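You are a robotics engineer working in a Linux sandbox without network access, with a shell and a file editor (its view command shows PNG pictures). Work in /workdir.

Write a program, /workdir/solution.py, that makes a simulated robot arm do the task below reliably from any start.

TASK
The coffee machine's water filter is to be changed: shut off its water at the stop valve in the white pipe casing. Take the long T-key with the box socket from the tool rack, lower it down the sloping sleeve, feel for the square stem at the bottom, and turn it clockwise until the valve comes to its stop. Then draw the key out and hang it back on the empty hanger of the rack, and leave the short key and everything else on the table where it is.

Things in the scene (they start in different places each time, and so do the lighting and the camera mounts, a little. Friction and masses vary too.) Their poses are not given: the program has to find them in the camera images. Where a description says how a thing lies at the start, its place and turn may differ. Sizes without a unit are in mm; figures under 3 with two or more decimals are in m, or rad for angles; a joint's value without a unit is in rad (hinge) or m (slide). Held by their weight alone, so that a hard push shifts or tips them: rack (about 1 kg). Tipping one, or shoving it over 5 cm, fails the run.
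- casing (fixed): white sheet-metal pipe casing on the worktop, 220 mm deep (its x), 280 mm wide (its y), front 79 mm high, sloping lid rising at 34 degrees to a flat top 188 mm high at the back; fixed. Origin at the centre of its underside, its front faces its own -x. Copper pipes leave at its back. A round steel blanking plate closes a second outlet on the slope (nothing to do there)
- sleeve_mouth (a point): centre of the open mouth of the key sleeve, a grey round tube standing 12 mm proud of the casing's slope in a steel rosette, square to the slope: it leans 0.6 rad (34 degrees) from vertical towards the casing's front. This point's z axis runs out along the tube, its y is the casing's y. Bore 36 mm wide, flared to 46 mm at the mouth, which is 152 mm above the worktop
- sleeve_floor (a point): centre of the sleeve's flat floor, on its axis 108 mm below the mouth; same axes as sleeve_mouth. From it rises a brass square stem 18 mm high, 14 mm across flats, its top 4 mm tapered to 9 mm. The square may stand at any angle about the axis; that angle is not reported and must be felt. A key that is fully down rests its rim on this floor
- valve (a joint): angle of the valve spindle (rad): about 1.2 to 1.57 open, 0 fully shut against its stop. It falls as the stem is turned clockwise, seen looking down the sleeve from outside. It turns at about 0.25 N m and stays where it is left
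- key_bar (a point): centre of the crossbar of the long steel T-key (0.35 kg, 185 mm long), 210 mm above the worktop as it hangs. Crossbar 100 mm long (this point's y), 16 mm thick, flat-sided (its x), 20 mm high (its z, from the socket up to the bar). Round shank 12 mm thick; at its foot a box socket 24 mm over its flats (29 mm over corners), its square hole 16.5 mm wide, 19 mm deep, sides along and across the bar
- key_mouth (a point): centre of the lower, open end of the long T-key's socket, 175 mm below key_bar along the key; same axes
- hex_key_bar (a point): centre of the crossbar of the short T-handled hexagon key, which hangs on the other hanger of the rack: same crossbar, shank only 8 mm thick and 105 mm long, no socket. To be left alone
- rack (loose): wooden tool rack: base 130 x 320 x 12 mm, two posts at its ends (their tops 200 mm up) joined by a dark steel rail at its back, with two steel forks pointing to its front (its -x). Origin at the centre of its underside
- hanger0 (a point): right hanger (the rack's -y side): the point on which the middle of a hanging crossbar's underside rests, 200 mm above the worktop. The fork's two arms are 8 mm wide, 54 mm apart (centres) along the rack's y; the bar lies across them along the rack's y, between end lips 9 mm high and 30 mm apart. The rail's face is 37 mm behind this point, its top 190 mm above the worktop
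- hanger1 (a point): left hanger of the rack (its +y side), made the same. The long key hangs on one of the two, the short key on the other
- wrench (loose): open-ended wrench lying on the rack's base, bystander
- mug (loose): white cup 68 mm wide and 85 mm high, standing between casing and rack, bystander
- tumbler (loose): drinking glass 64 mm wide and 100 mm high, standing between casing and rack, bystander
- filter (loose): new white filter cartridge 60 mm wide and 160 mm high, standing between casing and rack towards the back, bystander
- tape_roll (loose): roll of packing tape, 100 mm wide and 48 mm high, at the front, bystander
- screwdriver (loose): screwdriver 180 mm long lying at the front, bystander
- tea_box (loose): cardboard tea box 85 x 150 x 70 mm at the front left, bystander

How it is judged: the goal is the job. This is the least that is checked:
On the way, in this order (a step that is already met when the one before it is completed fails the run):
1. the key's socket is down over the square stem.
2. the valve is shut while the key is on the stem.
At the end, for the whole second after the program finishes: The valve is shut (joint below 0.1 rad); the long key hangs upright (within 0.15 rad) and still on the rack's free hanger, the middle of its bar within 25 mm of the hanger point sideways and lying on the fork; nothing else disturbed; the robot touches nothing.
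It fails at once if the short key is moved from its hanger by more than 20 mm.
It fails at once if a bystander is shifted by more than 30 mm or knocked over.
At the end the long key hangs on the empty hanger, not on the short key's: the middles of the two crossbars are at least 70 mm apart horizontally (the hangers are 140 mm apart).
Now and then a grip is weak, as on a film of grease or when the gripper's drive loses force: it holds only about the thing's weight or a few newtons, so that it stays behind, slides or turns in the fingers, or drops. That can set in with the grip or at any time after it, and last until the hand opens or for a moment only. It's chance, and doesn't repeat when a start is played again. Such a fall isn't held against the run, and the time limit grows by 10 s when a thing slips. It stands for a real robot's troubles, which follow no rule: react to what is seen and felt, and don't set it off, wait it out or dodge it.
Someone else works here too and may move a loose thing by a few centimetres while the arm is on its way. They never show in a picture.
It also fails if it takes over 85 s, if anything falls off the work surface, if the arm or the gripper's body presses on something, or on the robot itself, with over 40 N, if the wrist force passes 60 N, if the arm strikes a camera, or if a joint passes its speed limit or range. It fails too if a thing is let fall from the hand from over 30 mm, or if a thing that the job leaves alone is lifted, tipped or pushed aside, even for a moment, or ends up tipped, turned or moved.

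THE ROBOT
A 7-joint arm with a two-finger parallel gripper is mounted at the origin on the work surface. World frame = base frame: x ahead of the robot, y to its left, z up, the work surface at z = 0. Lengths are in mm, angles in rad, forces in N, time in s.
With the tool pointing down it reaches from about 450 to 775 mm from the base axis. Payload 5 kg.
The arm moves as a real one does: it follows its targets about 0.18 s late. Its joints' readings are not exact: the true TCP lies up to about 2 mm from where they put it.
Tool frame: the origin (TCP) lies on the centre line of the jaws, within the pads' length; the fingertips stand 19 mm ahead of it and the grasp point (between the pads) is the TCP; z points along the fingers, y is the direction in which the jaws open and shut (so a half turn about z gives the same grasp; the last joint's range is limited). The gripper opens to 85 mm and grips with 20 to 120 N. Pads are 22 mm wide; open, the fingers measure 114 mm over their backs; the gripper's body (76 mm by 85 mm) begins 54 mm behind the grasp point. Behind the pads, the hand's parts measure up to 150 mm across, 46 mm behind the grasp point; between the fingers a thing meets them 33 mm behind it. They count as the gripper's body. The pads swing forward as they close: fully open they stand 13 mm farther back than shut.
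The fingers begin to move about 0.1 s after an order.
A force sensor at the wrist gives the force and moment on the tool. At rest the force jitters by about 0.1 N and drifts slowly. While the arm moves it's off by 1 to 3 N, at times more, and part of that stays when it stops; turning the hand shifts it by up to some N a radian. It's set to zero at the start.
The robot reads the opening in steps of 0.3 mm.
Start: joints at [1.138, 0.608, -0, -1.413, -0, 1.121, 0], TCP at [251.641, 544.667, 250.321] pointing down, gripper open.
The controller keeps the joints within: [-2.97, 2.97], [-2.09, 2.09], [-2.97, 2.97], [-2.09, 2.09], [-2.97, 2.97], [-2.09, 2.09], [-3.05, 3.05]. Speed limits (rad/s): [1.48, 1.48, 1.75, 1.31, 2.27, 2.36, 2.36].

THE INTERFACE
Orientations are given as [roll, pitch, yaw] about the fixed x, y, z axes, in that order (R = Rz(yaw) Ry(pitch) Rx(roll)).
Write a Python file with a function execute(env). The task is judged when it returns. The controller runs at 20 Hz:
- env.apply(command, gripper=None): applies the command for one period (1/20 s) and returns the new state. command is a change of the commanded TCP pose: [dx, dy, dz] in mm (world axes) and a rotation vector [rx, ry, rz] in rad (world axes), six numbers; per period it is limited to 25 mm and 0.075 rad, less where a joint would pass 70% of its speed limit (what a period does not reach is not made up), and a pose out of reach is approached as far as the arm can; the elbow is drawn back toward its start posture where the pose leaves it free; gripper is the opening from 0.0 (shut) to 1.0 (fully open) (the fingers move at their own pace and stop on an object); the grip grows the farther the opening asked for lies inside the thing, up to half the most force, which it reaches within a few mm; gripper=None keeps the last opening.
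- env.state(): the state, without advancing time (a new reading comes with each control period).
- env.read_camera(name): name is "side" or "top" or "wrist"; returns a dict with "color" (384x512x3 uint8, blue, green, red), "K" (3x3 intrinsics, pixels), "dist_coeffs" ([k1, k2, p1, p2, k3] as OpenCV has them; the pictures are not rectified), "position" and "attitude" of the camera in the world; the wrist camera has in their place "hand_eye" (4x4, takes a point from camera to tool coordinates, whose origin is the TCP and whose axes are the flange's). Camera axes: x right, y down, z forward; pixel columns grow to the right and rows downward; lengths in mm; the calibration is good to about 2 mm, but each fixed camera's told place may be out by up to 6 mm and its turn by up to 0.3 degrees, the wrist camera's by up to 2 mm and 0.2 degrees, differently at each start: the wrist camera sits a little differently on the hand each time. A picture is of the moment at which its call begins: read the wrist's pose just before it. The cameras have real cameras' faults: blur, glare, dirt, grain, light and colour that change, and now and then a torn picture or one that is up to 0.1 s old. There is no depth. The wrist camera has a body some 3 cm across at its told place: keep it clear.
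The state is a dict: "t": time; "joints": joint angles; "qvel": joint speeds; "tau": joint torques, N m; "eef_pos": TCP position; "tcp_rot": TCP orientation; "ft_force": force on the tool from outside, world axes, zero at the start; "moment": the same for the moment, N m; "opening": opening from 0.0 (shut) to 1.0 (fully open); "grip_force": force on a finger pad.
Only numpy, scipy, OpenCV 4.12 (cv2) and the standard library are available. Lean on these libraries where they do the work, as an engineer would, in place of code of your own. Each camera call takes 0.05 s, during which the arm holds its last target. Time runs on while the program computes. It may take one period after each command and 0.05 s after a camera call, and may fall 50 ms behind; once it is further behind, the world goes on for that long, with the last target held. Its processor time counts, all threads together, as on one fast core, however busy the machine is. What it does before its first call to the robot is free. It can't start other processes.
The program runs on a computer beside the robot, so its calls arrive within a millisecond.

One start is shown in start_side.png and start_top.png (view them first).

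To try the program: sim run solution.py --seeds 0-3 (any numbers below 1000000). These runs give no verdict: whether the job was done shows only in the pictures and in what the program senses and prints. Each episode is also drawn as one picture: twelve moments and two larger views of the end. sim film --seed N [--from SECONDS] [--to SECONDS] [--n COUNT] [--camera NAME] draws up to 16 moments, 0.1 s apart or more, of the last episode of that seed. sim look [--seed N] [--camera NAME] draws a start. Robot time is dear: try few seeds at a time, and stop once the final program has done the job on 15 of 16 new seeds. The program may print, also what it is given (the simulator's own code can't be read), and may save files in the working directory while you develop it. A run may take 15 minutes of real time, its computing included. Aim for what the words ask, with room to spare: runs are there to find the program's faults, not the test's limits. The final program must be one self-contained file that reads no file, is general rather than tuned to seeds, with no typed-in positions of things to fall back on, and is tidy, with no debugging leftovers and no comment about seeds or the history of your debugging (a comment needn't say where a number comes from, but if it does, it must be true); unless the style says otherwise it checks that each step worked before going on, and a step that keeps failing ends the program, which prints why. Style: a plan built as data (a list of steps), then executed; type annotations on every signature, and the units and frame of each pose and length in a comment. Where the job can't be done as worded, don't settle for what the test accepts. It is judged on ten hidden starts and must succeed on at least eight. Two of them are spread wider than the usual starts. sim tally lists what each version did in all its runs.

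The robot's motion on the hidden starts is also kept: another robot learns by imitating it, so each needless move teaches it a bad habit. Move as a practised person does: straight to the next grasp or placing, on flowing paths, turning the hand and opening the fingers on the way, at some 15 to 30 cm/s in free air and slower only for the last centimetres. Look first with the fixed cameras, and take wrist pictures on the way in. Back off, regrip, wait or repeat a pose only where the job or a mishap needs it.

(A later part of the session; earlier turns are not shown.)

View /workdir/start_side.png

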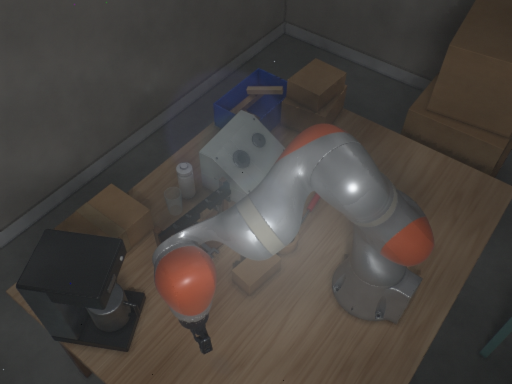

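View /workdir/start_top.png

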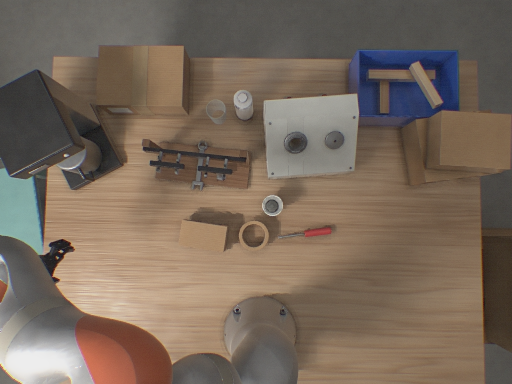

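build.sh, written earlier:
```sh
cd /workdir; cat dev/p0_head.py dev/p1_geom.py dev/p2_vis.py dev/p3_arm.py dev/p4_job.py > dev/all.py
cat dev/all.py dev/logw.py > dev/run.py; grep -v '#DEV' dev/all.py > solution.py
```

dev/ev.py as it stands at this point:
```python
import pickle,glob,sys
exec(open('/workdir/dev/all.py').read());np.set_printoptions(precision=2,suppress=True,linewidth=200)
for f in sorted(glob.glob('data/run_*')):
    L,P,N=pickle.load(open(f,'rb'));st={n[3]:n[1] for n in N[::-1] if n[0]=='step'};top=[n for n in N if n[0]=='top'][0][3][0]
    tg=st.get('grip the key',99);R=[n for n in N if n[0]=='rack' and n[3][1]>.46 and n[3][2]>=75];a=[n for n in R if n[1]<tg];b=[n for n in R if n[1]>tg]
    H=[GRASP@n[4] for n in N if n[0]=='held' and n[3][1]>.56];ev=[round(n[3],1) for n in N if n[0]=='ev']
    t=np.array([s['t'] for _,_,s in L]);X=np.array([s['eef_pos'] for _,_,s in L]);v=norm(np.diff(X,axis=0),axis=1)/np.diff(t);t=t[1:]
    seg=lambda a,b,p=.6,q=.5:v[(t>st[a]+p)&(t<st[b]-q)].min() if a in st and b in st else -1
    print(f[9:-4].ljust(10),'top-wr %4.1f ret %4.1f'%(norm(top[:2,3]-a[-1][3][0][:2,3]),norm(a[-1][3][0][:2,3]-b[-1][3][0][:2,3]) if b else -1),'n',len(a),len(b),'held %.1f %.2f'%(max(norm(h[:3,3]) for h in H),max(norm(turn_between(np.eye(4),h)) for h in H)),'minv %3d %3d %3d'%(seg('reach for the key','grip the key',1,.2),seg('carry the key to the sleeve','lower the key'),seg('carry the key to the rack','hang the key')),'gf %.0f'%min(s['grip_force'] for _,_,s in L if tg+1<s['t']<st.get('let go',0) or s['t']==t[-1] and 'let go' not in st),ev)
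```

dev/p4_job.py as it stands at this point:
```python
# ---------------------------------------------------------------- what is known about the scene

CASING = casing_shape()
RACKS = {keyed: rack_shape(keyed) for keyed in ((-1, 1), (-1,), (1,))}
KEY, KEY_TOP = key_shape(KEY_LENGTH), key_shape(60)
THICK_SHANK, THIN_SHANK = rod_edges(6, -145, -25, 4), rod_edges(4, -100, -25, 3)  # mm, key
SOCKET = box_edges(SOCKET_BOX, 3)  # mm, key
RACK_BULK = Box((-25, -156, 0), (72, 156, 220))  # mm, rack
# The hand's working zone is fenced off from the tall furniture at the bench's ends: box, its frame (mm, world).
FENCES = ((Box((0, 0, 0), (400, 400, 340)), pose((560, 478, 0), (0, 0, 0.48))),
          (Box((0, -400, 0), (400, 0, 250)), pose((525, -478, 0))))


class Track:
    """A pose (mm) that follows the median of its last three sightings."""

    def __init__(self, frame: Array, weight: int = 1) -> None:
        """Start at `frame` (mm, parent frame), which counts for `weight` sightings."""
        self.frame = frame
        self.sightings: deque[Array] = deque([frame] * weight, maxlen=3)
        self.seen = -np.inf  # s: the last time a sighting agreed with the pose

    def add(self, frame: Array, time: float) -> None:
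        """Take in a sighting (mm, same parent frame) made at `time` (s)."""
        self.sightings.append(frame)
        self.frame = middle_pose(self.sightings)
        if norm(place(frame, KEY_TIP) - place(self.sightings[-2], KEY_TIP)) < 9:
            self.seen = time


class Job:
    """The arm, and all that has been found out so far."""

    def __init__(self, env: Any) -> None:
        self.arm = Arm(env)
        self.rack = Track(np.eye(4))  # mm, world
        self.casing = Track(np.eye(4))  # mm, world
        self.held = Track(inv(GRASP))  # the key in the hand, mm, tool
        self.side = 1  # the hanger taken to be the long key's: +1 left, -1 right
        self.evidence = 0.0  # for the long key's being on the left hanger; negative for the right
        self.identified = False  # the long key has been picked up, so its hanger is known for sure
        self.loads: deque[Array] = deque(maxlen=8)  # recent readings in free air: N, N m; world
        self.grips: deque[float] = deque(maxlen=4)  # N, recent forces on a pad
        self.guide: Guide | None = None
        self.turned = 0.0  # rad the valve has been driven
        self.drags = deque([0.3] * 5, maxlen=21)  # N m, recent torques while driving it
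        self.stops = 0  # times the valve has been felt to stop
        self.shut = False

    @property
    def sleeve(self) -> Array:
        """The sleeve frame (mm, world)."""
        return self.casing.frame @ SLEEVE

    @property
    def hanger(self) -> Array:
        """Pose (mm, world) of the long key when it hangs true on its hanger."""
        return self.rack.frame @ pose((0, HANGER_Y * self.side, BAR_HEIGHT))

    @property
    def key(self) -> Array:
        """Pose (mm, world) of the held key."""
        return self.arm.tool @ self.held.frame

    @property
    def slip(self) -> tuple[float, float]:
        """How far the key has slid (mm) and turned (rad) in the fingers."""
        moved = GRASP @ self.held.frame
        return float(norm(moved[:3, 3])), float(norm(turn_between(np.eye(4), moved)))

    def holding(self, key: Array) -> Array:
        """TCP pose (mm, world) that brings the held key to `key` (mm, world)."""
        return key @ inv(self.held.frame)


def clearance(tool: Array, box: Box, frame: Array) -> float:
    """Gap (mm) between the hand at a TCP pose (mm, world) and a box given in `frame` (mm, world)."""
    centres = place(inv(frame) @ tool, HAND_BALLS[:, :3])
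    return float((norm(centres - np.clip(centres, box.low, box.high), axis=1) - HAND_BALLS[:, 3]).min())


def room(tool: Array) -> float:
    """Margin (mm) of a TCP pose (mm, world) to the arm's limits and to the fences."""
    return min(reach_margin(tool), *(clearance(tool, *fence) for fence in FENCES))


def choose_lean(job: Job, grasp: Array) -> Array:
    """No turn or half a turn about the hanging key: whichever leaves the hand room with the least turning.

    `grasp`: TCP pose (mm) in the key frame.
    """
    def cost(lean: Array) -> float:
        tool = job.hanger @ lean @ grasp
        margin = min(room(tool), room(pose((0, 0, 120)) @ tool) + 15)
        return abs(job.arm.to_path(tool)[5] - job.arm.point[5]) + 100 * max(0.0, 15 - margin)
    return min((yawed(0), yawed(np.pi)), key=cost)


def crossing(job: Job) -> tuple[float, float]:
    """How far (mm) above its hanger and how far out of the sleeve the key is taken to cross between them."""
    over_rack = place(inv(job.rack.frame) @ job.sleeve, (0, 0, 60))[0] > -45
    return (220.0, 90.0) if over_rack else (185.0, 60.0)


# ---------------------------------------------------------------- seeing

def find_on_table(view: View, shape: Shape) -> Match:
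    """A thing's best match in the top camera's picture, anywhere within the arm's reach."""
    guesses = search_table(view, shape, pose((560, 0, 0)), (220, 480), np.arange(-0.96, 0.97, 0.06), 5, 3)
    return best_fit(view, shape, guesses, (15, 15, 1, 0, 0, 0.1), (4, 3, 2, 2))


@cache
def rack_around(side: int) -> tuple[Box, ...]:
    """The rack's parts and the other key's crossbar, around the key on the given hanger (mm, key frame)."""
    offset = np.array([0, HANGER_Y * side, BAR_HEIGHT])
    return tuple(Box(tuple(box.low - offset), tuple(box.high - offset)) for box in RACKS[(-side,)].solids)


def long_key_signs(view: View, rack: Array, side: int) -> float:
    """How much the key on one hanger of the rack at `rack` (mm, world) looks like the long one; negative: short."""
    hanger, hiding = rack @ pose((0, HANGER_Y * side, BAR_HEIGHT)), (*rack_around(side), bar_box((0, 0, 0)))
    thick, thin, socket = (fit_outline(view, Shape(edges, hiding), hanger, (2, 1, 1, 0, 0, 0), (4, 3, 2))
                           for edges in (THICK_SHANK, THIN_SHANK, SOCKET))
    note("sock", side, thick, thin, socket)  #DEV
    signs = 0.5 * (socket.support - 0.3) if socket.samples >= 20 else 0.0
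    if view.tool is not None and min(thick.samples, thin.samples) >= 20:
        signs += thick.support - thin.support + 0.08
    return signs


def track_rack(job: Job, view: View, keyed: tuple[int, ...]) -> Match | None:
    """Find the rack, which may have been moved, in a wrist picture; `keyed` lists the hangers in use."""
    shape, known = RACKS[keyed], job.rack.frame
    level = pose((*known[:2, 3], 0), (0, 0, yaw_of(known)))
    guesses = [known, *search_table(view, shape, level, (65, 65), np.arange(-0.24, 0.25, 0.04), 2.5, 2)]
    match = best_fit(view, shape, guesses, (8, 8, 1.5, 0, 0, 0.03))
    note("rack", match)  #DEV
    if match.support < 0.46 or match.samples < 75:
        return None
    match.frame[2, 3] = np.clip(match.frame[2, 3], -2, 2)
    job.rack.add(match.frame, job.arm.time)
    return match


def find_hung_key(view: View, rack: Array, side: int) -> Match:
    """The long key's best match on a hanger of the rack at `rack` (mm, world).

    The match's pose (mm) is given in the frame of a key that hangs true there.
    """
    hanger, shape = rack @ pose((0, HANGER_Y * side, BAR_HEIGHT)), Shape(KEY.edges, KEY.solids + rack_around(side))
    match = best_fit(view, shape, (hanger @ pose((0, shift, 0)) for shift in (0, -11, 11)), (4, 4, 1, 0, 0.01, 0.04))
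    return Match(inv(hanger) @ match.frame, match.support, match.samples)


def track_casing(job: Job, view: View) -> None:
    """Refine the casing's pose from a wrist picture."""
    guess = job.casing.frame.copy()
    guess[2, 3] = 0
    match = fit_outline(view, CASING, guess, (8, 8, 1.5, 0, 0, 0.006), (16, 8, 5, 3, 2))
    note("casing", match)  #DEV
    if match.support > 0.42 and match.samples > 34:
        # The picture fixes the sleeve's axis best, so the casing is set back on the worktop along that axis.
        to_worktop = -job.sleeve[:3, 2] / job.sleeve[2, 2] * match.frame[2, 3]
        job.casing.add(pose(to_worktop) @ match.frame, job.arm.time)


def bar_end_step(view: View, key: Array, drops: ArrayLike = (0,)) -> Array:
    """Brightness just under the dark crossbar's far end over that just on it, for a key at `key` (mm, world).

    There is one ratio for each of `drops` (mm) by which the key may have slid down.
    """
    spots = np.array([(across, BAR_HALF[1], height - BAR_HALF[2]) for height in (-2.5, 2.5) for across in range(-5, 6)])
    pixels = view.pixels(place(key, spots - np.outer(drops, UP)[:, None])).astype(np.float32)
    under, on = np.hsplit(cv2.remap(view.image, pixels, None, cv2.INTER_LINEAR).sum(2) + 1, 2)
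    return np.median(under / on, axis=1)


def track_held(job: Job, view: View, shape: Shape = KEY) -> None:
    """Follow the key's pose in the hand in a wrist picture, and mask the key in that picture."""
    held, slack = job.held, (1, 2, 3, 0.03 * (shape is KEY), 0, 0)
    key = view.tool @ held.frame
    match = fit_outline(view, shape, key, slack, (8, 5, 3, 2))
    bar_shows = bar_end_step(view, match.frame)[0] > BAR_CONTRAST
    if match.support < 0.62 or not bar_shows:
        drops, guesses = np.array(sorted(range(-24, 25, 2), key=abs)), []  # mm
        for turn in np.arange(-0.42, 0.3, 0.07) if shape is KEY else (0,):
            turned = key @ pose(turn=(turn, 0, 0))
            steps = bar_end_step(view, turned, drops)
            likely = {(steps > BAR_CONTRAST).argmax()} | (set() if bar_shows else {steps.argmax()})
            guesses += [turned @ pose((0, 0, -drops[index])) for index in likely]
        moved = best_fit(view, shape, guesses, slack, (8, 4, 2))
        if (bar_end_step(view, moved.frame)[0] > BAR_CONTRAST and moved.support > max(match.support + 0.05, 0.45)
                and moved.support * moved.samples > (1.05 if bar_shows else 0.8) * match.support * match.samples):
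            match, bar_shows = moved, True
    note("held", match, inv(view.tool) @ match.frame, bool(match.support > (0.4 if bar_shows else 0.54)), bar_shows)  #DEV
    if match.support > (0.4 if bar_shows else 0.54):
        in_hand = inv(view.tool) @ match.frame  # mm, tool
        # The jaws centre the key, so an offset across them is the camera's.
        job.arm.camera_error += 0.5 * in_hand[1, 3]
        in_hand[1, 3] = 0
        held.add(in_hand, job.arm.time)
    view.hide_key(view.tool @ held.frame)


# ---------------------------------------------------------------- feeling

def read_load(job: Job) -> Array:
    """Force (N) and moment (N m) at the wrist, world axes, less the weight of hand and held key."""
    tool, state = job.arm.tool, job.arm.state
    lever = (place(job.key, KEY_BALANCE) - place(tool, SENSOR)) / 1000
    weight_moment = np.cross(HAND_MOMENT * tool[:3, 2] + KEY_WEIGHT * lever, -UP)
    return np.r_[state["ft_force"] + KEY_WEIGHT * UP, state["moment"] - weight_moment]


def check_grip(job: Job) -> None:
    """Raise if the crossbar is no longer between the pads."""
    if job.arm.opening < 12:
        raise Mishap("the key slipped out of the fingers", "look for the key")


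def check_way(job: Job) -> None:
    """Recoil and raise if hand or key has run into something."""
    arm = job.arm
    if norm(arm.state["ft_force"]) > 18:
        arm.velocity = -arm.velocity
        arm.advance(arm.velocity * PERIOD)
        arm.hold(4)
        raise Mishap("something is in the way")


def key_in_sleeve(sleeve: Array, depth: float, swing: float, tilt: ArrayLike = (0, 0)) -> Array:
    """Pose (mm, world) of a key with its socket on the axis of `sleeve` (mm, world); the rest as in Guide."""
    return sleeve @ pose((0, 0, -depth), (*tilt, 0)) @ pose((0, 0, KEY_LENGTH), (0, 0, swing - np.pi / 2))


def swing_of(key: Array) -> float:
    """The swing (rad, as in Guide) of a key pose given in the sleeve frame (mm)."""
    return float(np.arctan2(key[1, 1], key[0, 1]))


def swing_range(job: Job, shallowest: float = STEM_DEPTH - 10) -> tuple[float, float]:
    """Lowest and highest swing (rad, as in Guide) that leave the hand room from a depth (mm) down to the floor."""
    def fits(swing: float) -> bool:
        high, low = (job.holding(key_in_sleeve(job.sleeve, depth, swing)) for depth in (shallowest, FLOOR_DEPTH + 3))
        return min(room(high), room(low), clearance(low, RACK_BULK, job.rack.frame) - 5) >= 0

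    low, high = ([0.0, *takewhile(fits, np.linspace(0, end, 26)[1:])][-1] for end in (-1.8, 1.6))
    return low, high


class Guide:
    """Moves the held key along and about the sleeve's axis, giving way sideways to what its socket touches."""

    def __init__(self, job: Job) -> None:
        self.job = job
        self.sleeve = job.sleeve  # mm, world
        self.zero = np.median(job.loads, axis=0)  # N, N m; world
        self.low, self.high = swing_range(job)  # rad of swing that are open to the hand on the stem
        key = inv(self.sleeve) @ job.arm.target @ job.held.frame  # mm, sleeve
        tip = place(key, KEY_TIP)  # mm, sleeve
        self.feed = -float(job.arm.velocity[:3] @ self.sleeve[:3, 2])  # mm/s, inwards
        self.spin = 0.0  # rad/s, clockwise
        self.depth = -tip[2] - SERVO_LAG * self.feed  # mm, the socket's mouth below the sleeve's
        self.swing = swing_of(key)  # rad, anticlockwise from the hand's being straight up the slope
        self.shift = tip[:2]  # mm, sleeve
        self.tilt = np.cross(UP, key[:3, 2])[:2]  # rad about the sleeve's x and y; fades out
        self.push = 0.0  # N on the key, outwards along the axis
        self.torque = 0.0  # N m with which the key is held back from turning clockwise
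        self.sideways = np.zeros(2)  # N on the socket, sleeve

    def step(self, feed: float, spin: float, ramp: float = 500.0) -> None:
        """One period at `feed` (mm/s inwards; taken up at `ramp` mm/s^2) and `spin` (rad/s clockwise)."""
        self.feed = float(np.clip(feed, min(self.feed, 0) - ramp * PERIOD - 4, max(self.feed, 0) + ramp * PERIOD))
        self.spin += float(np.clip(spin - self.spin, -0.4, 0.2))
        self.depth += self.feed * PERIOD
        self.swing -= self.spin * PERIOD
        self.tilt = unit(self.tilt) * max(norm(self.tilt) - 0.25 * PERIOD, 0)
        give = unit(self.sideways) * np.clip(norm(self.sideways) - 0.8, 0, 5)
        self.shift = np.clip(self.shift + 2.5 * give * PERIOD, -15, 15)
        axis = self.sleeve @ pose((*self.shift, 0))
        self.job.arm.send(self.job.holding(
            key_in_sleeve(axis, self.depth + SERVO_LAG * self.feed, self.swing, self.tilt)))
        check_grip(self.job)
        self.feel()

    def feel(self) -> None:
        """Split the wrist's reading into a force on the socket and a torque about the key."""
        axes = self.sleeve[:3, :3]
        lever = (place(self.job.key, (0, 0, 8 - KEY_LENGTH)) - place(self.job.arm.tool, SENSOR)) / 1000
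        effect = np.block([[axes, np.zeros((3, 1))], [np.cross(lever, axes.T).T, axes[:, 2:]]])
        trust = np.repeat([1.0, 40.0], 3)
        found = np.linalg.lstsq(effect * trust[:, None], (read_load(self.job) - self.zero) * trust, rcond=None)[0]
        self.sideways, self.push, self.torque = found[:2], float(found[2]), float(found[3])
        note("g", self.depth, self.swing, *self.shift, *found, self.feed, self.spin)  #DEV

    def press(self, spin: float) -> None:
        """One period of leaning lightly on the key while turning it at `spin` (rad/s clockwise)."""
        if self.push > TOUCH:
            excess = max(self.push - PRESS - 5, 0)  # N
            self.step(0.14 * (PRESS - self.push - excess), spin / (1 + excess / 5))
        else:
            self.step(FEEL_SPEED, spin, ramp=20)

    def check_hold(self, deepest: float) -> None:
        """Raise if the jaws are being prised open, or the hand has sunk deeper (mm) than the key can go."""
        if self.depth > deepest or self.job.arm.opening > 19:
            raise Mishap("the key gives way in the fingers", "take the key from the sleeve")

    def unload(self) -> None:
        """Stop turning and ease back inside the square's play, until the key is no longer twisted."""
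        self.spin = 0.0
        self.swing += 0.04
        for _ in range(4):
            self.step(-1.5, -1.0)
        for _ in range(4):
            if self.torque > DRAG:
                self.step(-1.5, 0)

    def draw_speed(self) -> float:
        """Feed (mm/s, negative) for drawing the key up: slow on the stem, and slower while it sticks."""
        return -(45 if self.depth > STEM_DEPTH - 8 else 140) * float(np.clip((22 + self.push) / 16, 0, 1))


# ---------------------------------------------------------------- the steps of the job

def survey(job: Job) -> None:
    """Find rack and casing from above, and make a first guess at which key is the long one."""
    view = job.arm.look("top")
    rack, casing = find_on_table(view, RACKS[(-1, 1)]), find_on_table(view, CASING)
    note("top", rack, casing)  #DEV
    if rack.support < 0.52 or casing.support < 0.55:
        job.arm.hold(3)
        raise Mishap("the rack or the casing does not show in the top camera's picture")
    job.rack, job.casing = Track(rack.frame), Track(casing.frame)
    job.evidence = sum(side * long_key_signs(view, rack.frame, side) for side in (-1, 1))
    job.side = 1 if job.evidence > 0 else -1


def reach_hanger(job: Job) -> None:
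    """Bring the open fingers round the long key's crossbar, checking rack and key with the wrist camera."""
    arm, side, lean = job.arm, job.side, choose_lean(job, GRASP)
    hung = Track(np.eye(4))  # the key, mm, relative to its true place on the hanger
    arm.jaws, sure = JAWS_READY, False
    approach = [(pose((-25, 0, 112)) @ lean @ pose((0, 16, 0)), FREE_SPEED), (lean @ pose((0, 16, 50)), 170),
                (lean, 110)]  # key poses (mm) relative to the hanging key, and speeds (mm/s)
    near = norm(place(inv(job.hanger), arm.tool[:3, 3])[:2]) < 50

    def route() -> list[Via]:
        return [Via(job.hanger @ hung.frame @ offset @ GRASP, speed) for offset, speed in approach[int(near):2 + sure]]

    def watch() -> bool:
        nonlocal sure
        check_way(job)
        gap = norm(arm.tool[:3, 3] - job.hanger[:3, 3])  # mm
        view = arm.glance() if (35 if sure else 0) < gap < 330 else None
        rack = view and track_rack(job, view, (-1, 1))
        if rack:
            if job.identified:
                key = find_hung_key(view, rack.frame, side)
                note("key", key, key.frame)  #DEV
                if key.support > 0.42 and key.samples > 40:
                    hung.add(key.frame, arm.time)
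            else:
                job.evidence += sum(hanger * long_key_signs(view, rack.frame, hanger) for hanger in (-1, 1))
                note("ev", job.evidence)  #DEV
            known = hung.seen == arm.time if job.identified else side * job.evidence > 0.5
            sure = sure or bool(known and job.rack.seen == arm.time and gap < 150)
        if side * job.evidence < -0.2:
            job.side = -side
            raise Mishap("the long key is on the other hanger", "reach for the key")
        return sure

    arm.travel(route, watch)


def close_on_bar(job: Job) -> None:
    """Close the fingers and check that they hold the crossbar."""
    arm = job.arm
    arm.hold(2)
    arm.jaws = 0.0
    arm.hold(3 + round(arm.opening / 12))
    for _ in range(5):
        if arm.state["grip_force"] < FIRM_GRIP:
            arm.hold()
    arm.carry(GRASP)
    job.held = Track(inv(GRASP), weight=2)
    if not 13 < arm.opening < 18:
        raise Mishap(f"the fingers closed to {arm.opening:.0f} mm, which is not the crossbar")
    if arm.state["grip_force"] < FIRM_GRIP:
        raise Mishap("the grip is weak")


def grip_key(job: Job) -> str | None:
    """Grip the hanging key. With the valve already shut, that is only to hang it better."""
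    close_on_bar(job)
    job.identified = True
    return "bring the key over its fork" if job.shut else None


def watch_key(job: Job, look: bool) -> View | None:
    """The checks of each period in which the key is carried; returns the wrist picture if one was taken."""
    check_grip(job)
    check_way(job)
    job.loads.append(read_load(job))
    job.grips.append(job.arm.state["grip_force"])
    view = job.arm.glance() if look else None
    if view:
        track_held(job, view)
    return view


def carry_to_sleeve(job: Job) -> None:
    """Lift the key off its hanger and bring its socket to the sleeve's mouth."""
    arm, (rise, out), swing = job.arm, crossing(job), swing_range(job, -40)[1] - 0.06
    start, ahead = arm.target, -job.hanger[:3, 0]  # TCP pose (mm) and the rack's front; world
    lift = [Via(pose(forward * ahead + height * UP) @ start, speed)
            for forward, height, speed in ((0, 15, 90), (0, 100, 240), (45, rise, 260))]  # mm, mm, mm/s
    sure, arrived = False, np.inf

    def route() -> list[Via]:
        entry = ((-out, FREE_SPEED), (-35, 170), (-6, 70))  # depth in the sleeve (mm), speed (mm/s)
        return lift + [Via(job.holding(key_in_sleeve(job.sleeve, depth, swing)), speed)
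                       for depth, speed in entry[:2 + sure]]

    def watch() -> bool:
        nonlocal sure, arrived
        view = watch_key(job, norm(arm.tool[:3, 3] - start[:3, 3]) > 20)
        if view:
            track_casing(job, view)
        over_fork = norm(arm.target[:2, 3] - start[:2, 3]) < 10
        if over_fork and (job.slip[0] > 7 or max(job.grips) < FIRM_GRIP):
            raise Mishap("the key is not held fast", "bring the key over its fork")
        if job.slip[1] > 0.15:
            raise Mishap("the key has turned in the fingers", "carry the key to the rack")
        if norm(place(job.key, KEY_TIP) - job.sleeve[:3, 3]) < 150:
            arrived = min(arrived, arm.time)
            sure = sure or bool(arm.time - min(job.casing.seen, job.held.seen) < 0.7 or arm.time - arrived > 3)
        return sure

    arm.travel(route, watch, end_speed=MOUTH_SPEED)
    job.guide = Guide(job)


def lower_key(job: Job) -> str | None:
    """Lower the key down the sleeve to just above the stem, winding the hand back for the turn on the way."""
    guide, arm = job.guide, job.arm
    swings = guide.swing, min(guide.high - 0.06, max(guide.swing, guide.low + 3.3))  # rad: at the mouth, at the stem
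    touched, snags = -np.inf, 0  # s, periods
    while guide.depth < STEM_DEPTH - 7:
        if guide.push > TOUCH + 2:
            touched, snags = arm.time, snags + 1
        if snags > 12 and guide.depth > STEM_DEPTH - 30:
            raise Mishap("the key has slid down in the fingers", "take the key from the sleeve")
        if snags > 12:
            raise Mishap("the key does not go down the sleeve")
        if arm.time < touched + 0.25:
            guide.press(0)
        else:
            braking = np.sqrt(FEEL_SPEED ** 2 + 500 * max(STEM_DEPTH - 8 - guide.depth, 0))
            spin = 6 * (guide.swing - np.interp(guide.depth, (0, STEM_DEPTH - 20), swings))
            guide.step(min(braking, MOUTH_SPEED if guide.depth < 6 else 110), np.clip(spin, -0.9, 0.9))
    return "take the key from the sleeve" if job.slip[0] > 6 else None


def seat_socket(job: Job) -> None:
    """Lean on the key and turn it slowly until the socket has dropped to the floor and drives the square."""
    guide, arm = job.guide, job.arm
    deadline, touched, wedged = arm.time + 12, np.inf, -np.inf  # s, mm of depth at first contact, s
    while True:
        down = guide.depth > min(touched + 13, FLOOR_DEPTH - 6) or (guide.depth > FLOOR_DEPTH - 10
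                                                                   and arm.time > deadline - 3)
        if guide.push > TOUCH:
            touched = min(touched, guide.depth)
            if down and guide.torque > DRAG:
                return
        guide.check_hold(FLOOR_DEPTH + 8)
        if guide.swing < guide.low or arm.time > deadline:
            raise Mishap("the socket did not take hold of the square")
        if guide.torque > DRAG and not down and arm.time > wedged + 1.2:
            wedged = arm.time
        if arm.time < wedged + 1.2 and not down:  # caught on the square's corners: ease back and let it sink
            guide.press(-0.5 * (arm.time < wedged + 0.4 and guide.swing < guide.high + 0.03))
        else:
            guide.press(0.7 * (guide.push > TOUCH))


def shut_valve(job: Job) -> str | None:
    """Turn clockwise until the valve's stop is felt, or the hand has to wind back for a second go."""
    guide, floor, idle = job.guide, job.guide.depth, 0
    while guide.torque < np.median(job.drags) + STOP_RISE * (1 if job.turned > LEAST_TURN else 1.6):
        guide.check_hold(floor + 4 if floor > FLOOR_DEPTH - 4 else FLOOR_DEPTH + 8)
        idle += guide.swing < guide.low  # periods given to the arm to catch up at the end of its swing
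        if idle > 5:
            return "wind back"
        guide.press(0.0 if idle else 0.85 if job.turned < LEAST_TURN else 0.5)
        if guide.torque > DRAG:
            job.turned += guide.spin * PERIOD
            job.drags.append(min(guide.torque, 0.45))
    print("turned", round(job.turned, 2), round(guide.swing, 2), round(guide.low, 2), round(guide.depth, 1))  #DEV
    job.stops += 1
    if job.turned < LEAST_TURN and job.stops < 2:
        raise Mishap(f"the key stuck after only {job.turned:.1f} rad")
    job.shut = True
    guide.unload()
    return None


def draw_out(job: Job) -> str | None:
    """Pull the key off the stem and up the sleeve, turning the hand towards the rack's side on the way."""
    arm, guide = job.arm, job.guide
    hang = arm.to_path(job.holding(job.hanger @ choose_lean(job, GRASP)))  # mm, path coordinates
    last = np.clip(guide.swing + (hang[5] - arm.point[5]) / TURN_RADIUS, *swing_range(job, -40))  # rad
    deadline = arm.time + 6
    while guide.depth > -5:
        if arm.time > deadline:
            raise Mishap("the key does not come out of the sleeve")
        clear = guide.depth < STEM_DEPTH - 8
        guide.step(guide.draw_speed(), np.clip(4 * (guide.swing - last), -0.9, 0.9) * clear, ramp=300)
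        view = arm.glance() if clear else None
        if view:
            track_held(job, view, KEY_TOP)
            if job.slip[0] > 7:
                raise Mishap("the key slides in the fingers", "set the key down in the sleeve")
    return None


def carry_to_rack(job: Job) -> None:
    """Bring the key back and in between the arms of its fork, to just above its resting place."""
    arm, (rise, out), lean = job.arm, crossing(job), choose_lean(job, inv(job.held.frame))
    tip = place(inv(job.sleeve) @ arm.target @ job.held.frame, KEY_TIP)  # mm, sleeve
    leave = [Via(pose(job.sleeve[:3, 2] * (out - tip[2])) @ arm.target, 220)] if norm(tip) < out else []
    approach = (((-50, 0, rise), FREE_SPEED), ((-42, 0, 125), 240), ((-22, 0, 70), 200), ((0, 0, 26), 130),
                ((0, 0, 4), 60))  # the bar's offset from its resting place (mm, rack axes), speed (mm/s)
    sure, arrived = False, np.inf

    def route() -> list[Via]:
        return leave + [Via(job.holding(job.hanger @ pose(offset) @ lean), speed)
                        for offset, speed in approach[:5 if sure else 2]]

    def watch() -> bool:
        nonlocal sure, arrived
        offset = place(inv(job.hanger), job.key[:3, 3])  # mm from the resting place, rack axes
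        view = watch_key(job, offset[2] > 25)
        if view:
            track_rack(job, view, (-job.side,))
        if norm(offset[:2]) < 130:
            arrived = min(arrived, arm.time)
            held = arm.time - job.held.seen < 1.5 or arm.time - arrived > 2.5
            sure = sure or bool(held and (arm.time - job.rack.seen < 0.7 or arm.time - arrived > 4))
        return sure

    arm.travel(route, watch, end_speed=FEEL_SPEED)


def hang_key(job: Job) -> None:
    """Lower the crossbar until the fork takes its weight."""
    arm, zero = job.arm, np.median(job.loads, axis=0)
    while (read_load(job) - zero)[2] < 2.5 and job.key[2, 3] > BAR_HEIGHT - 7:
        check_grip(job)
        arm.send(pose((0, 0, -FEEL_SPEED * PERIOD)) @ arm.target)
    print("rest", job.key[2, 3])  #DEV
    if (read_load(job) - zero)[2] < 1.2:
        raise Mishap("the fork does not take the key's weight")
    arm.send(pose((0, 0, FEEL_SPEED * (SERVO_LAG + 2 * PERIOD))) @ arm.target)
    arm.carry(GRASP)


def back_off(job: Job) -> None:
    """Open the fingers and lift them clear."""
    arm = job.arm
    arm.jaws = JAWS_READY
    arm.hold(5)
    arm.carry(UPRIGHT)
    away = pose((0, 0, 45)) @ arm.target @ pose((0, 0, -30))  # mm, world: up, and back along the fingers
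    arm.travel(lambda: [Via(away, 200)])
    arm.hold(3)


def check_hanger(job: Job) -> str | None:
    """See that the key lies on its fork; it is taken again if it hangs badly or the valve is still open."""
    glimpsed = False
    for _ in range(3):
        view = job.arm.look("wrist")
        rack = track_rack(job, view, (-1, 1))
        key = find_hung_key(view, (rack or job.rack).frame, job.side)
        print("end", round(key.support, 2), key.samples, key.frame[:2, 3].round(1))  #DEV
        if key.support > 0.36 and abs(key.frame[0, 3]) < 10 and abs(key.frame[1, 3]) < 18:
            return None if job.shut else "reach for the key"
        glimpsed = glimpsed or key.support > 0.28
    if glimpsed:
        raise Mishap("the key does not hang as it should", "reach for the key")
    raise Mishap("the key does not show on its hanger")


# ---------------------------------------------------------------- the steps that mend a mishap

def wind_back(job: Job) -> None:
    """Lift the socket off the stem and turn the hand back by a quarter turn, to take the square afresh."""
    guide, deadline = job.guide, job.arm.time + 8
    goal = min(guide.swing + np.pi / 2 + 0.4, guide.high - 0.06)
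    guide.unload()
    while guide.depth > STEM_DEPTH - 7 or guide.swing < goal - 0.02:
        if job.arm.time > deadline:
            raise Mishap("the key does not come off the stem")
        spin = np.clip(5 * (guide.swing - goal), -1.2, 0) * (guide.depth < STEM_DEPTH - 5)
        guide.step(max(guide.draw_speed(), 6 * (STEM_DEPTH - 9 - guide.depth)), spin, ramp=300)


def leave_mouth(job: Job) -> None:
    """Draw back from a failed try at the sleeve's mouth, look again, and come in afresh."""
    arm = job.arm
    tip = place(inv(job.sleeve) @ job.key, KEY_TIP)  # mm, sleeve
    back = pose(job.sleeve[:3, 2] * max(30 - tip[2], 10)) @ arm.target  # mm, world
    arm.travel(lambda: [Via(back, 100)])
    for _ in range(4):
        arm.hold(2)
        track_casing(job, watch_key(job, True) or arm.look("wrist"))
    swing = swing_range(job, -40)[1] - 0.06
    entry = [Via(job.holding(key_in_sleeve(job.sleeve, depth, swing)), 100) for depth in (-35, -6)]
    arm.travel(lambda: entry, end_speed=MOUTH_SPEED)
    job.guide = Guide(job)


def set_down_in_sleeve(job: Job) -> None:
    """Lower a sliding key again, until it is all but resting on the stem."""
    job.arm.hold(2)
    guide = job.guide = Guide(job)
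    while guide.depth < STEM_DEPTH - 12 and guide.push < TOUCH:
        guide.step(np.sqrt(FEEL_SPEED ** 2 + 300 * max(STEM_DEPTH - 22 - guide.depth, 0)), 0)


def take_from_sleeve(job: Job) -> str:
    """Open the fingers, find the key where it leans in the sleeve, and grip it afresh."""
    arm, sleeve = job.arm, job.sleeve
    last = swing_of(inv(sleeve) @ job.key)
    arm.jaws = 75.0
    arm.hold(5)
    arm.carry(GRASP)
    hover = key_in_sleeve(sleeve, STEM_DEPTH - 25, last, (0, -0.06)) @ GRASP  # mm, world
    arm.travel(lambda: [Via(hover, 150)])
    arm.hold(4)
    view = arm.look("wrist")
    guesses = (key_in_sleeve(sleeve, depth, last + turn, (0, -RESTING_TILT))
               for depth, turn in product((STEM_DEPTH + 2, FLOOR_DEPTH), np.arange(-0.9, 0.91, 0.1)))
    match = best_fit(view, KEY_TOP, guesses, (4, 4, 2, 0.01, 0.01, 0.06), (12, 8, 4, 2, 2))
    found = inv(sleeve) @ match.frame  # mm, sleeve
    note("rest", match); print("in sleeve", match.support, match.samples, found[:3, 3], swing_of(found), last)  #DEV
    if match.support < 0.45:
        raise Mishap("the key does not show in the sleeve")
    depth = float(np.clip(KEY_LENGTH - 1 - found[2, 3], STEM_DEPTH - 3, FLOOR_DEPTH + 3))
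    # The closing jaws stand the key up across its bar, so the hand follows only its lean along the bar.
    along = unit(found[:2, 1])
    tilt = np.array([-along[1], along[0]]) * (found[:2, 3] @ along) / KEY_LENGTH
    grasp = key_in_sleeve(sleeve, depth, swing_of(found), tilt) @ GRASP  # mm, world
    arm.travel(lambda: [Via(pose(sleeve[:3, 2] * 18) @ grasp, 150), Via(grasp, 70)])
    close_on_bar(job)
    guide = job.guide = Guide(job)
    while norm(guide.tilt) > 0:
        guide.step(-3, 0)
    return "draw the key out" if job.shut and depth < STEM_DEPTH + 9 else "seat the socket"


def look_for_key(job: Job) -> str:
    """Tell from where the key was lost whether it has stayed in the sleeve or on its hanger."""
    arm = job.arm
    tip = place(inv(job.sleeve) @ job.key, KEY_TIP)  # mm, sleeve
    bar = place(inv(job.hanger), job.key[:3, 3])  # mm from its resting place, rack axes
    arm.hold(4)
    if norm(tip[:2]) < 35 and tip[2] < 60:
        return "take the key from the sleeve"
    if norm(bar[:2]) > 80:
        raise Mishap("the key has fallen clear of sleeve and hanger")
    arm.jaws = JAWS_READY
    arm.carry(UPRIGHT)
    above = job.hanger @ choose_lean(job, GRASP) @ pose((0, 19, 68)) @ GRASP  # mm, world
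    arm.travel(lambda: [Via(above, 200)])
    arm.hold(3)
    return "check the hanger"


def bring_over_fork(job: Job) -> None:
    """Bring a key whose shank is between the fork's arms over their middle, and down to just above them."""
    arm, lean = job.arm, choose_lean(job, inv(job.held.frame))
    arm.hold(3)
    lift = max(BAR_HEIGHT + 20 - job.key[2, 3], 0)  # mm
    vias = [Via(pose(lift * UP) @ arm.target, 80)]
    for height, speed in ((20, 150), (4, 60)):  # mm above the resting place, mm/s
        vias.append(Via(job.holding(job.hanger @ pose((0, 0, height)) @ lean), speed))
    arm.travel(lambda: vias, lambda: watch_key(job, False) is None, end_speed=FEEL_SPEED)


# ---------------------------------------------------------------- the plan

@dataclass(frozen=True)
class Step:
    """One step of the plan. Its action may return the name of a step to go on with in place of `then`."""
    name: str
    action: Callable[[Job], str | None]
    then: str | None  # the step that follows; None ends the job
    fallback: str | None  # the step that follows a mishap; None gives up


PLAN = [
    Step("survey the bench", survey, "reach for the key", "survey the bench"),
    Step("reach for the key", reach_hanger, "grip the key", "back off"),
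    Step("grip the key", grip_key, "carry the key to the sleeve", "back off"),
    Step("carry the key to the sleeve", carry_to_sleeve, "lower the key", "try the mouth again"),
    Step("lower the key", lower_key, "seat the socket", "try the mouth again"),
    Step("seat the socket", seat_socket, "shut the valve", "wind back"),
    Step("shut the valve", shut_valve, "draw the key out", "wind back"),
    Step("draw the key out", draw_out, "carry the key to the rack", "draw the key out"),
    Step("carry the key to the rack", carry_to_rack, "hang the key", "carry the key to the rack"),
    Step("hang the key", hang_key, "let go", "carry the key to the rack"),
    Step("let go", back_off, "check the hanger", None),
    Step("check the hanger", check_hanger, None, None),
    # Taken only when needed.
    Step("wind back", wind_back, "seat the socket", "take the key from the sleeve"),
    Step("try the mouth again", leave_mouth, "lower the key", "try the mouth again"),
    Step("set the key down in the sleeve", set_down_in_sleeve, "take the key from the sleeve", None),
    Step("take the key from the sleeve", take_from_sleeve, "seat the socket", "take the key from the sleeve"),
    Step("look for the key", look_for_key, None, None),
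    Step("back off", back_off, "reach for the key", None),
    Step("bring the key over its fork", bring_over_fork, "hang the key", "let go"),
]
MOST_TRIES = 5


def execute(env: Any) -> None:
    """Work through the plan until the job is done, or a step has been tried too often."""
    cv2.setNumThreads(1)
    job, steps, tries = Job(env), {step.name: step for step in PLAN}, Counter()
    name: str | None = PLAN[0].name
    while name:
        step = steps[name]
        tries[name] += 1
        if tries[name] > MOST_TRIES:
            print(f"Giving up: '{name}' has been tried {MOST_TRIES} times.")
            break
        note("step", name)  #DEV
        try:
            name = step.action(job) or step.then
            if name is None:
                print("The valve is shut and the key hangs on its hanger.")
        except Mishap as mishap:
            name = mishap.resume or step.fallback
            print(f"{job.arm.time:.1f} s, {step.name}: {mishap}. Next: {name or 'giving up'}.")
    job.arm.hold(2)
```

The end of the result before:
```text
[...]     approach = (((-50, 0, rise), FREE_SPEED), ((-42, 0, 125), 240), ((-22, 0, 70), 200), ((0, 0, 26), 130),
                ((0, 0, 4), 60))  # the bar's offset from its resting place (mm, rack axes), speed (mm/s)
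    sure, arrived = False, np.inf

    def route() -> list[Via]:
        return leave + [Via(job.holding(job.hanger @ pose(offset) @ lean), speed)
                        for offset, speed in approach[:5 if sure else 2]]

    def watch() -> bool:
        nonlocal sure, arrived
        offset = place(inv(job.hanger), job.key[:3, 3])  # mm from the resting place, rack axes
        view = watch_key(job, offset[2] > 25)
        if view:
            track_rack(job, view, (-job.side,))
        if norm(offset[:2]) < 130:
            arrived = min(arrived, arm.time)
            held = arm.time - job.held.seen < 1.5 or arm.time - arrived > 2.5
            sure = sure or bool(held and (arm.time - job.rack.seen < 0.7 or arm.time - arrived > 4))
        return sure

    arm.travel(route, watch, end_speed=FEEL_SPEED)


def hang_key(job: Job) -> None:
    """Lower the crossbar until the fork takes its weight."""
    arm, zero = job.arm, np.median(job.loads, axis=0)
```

```bash
cd /workdir && python3 - <<'E'
import pickle,glob,os
exec(open('/workdir/dev/all.py').read());np.set_printoptions(precision=2,suppress=True,linewidth=220)
shots=[]
for f in sorted(glob.glob('data/run_*')):
    L,P,N=pickle.load(open(f,'rb'));shots.append((f,P[0][2]))
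for f in sorted(glob.glob('data/s[0-9][0-9].pkl')):
    d=pickle.load(open(f,'rb'));shots.append((f,d['top']))
res=[]
for f,d in shots:
    v=View(d);row=[]
    for sh in (RACKS[(-1,1)],CASING):
        g=search_table(v,sh,pose((560,0,0)),(220,480),np.arange(-.96,.97,.06),5,6)
        M=[fit_outline(v,sh,x,(15,15,1,0,0,.1),(4,3,2,2)) for x in g];b=max(M[:3],key=lambda m:m.support*m.samples**.5)
        o=[m.support for m in M if norm(m.frame[:2,3]-b.frame[:2,3])>40]
        row+=[b.support,b.samples,max(o,default=0),*b.frame[:2,3],yaw_of(b.frame)]
    res.append(row)
r=np.array(res);print(len(r));print(r.min(0));print(r.max(0));print(np.sort(r[:,0])[:8],np.sort(r[:,6])[:8]);print(np.sort(r[:,2])[-8:],np.sort(r[:,8])[-8:])
E
```

```text
49
[   0.64  299.      0.38  408.37 -310.17   -0.55    0.69  129.      0.34  510.91 -298.76   -0.61]
[  0.82 320.     0.57 598.94 354.67   0.62   0.92 150.     0.49 628.96 275.42   0.26]
[0.64 0.68 0.68 0.71 0.71 0.71 0.71 0.72] [0.69 0.73 0.74 0.78 0.79 0.79 0.79 0.79]
[0.53 0.53 0.54 0.54 0.54 0.55 0.57 0.57] [0.45 0.47 0.47 0.48 0.48 0.48 0.49 0.49]
```

```bash
cd /workdir && python3 - <<'E'
exec(open('dev/ed.py').read()); R=F('p4_job.py')
R('np.arange(-0.96, 0.97, 0.06)','np.arange(-1.2, 1.21, 0.06)')
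R('''    while guide.depth < STEM_DEPTH - 12 and guide.push < TOUCH:
        guide.step(np.sqrt(FEEL_SPEED ** 2 + 300 * max(STEM_DEPTH - 22 - guide.depth, 0)), 0)''','''    while guide.depth < STEM_DEPTH - 4 and guide.push < TOUCH:
        guide.step(np.sqrt(FEEL_SPEED ** 2 + 300 * max(STEM_DEPTH - 14 - guide.depth, 0)), 0)''')
R('''def leave_mouth(job: Job) -> None:''','''def leave_mouth(job: Job) -> str | None:''')
R('''    back = pose(job.sleeve[:3, 2] * max(30''','''    if norm(tip) > 120:
        return "carry the key to the rack"
    back = pose(job.sleeve[:3, 2] * max(30''')
R('''    arm.travel(lambda: entry, end_speed=MOUTH_SPEED)
    job.guide = Guide(job)
''','''    arm.travel(lambda: entry, end_speed=MOUTH_SPEED)
    job.guide = Guide(job)
    return None
''')
R('''look again, and come in afresh."""''','''look again, and come in afresh.

    A key that was stopped before it got there goes back to the rack.
    """''')
R('''        down = guide.depth > min(touched + 13, FLOOR_DEPTH - 6) or (guide.depth > FLOOR_DEPTH - 10
                                                                   and arm.time > deadline - 3)
''','''        enough = FLOOR_DEPTH - (6 if arm.time < deadline - 3 else 10)  # mm of depth, wherever the stem was met
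        down = guide.depth > min(touched + 13, enough)
''')
E
sh dev/build.sh; sed -n 1,60p dev/fake.py
```

```text
exec(open('/workdir/dev/all.py').read());import pickle,sys
sys.path.insert(0,'/workdir/dev');from kin import fk
def note(*a):pass
np.set_printoptions(precision=2,suppress=True,linewidth=170)
LIM=np.array([2.97,2.09,2.97,2.09,2.97,2.09,3.05]);FL=np.diag([-1,-1,1.])
class Env:
    def __init__(s): s.q=np.array([1.138,.6078,0,-1.4132,0,1.1206,0]);s.t=0;s.T=s.fk()[0];s.log=[];s.g=1;s.ph=''
    def fk(s):
        p,R,J=fk(s.q,(360,420,400,280.4));T=np.eye(4);T[:3,:3]=R@FL;T[:3,3]=p;return T,J
    def state(s):
        T=s.fk()[0];return dict(t=s.t,joints=s.q.copy(),eef_pos=T[:3,3],tcp_rot=Rotation.from_matrix(T[:3,:3]).as_euler('xyz'),ft_force=np.zeros(3),moment=np.zeros(3),opening=max(s.g,15/85),grip_force=60)
    def apply(s,c,g):
        p=s.T[:3,3]+c[:3];s.T=pose(turn=c[3:])@s.T;s.T[:3,3]=p;s.g=g;q0=s.q.copy()
        for i in range(2):
            T,J=s.fk();s.q=s.q+np.linalg.pinv(J)@np.r_[p-T[:3,3],turn_between(T,s.T)]
        s.t+=.05;s.log.append((s.ph,s.T.copy(),s.q.copy(),abs((s.q-q0)/.05/JOINT_SPEEDS).max(),norm(job.arm.from_path(job.arm.point)[:3,3]-p)));return s.state()
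Arm.catch_up=lambda s:None
Arm.glance=lambda s:None
Guide.feel=lambda s:None
_tr=Arm.travel
def boxd(P,b,F): P=place(inv(F),P);return norm(P-np.clip(P,b.low,b.high),axis=-1).min()
res=pickle.load(open('/workdir/data/res.pkl','rb'));rng=np.random.default_rng(int(sys.argv[1]))
for i in range(24):
  for side in(1,-1):
    R,C=[pose((*x[:2,3],0),(0,0,yaw_of(x))) for x in res[i]]
    if int(sys.argv[1]): R,C=[x@pose((*rng.uniform(-40,40,2),0),(0,0,rng.uniform(-.2,.2))) for x in(R,C)]
    e=Env();job=Job(e);job.rack=Track(R);job.casing=Track(C);job.evidence=side;a=job.arm
    try:
        e.ph='reach';job.lean=l0=choose_lean(job,job.hanger());K=job.hanger();back=yawed(l0)@pose((0,16,50))@GRASP
        a.travel(lambda:[Via(K@pose((-25,0,62))@back,300),Via(K@back,170),Via(K@yawed(l0)@GRASP,110)]);grip_key(job)
        e.ph='carry';carry_to_sleeve(job);e.ph='in';lower_key(job);g=job.guide;lo,hi=swing_range(job);s0=g.swing
        while g.depth<108:g.step(30,0)
        end=max(lo,s0-rng.uniform(1.4,3.1))
        while g.swing>end:g.step(0,.85)
        draw_out(job);e.ph='back';carry_to_rack(job)
    except Mishap as m: print(m)
    ph=np.array([x[0] for x in e.log]);T=np.array([x[1] for x in e.log]);q=np.array([x[2] for x in e.log])
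    kp=lambda T:place(T@inv(GRASP),[(0,0,z) for z in(-163,-150,-100,-50)])
    hx=Box((-15,-side*70-50,190),(15,-side*70+50,220));rail=Box((37,-155,0),(71,155,200))
    c=[min(boxd(kp(t),b,R) for t in T[(ph=='carry')|(ph=='back')])-12 for b in(hx,rail)]
    def cas(t):
        p=place(inv(C),kp(t)[0]);ins=abs(p[0])<125 and abs(p[1])<157 and norm((place(inv(C@SLEEVE),kp(t)[0]))[:2])>25
        return p[2]-15-min(188,79+(p[0]+110)*.684) if ins else 99
    hb=min(clearance(t,*b) for t in T for b in FENCES)
    hr=min(clearance(t,RACK_BULK,R) for t in T)
    m=(LIM-abs(q)).min(0)
    if m[[3,5,6]].min()<.005 or max(x[3] for x in e.log)>.66 or hb<0 or hr<3 or min(c)<10 or s0-lo<2.8 or max(x[4] for x in e.log)>10 or q[:,5].min()<.2: print('%2d %2d lean %d %d sw %.2f %.2f'%(i,side,l0>0,job.lean>0,s0,lo),'q4,6,7',m[[3,5,6]],'q6min %.2f'%q[:,5].min(),'v %.2f'%max(x[3] for x in e.log),'shift',[round(max(x[4] for x in e.log if x[0]==p)) for p in('reach','carry','in','back')],'hex %d rail %d cas %d ends %d hr %d'%(*c,min(cas(t) for t in T[(ph=='carry')|(ph=='back')]),hb,hr),'t',[round(float((ph==p).sum()*.05),1) for p in('reach','carry','back')])
```

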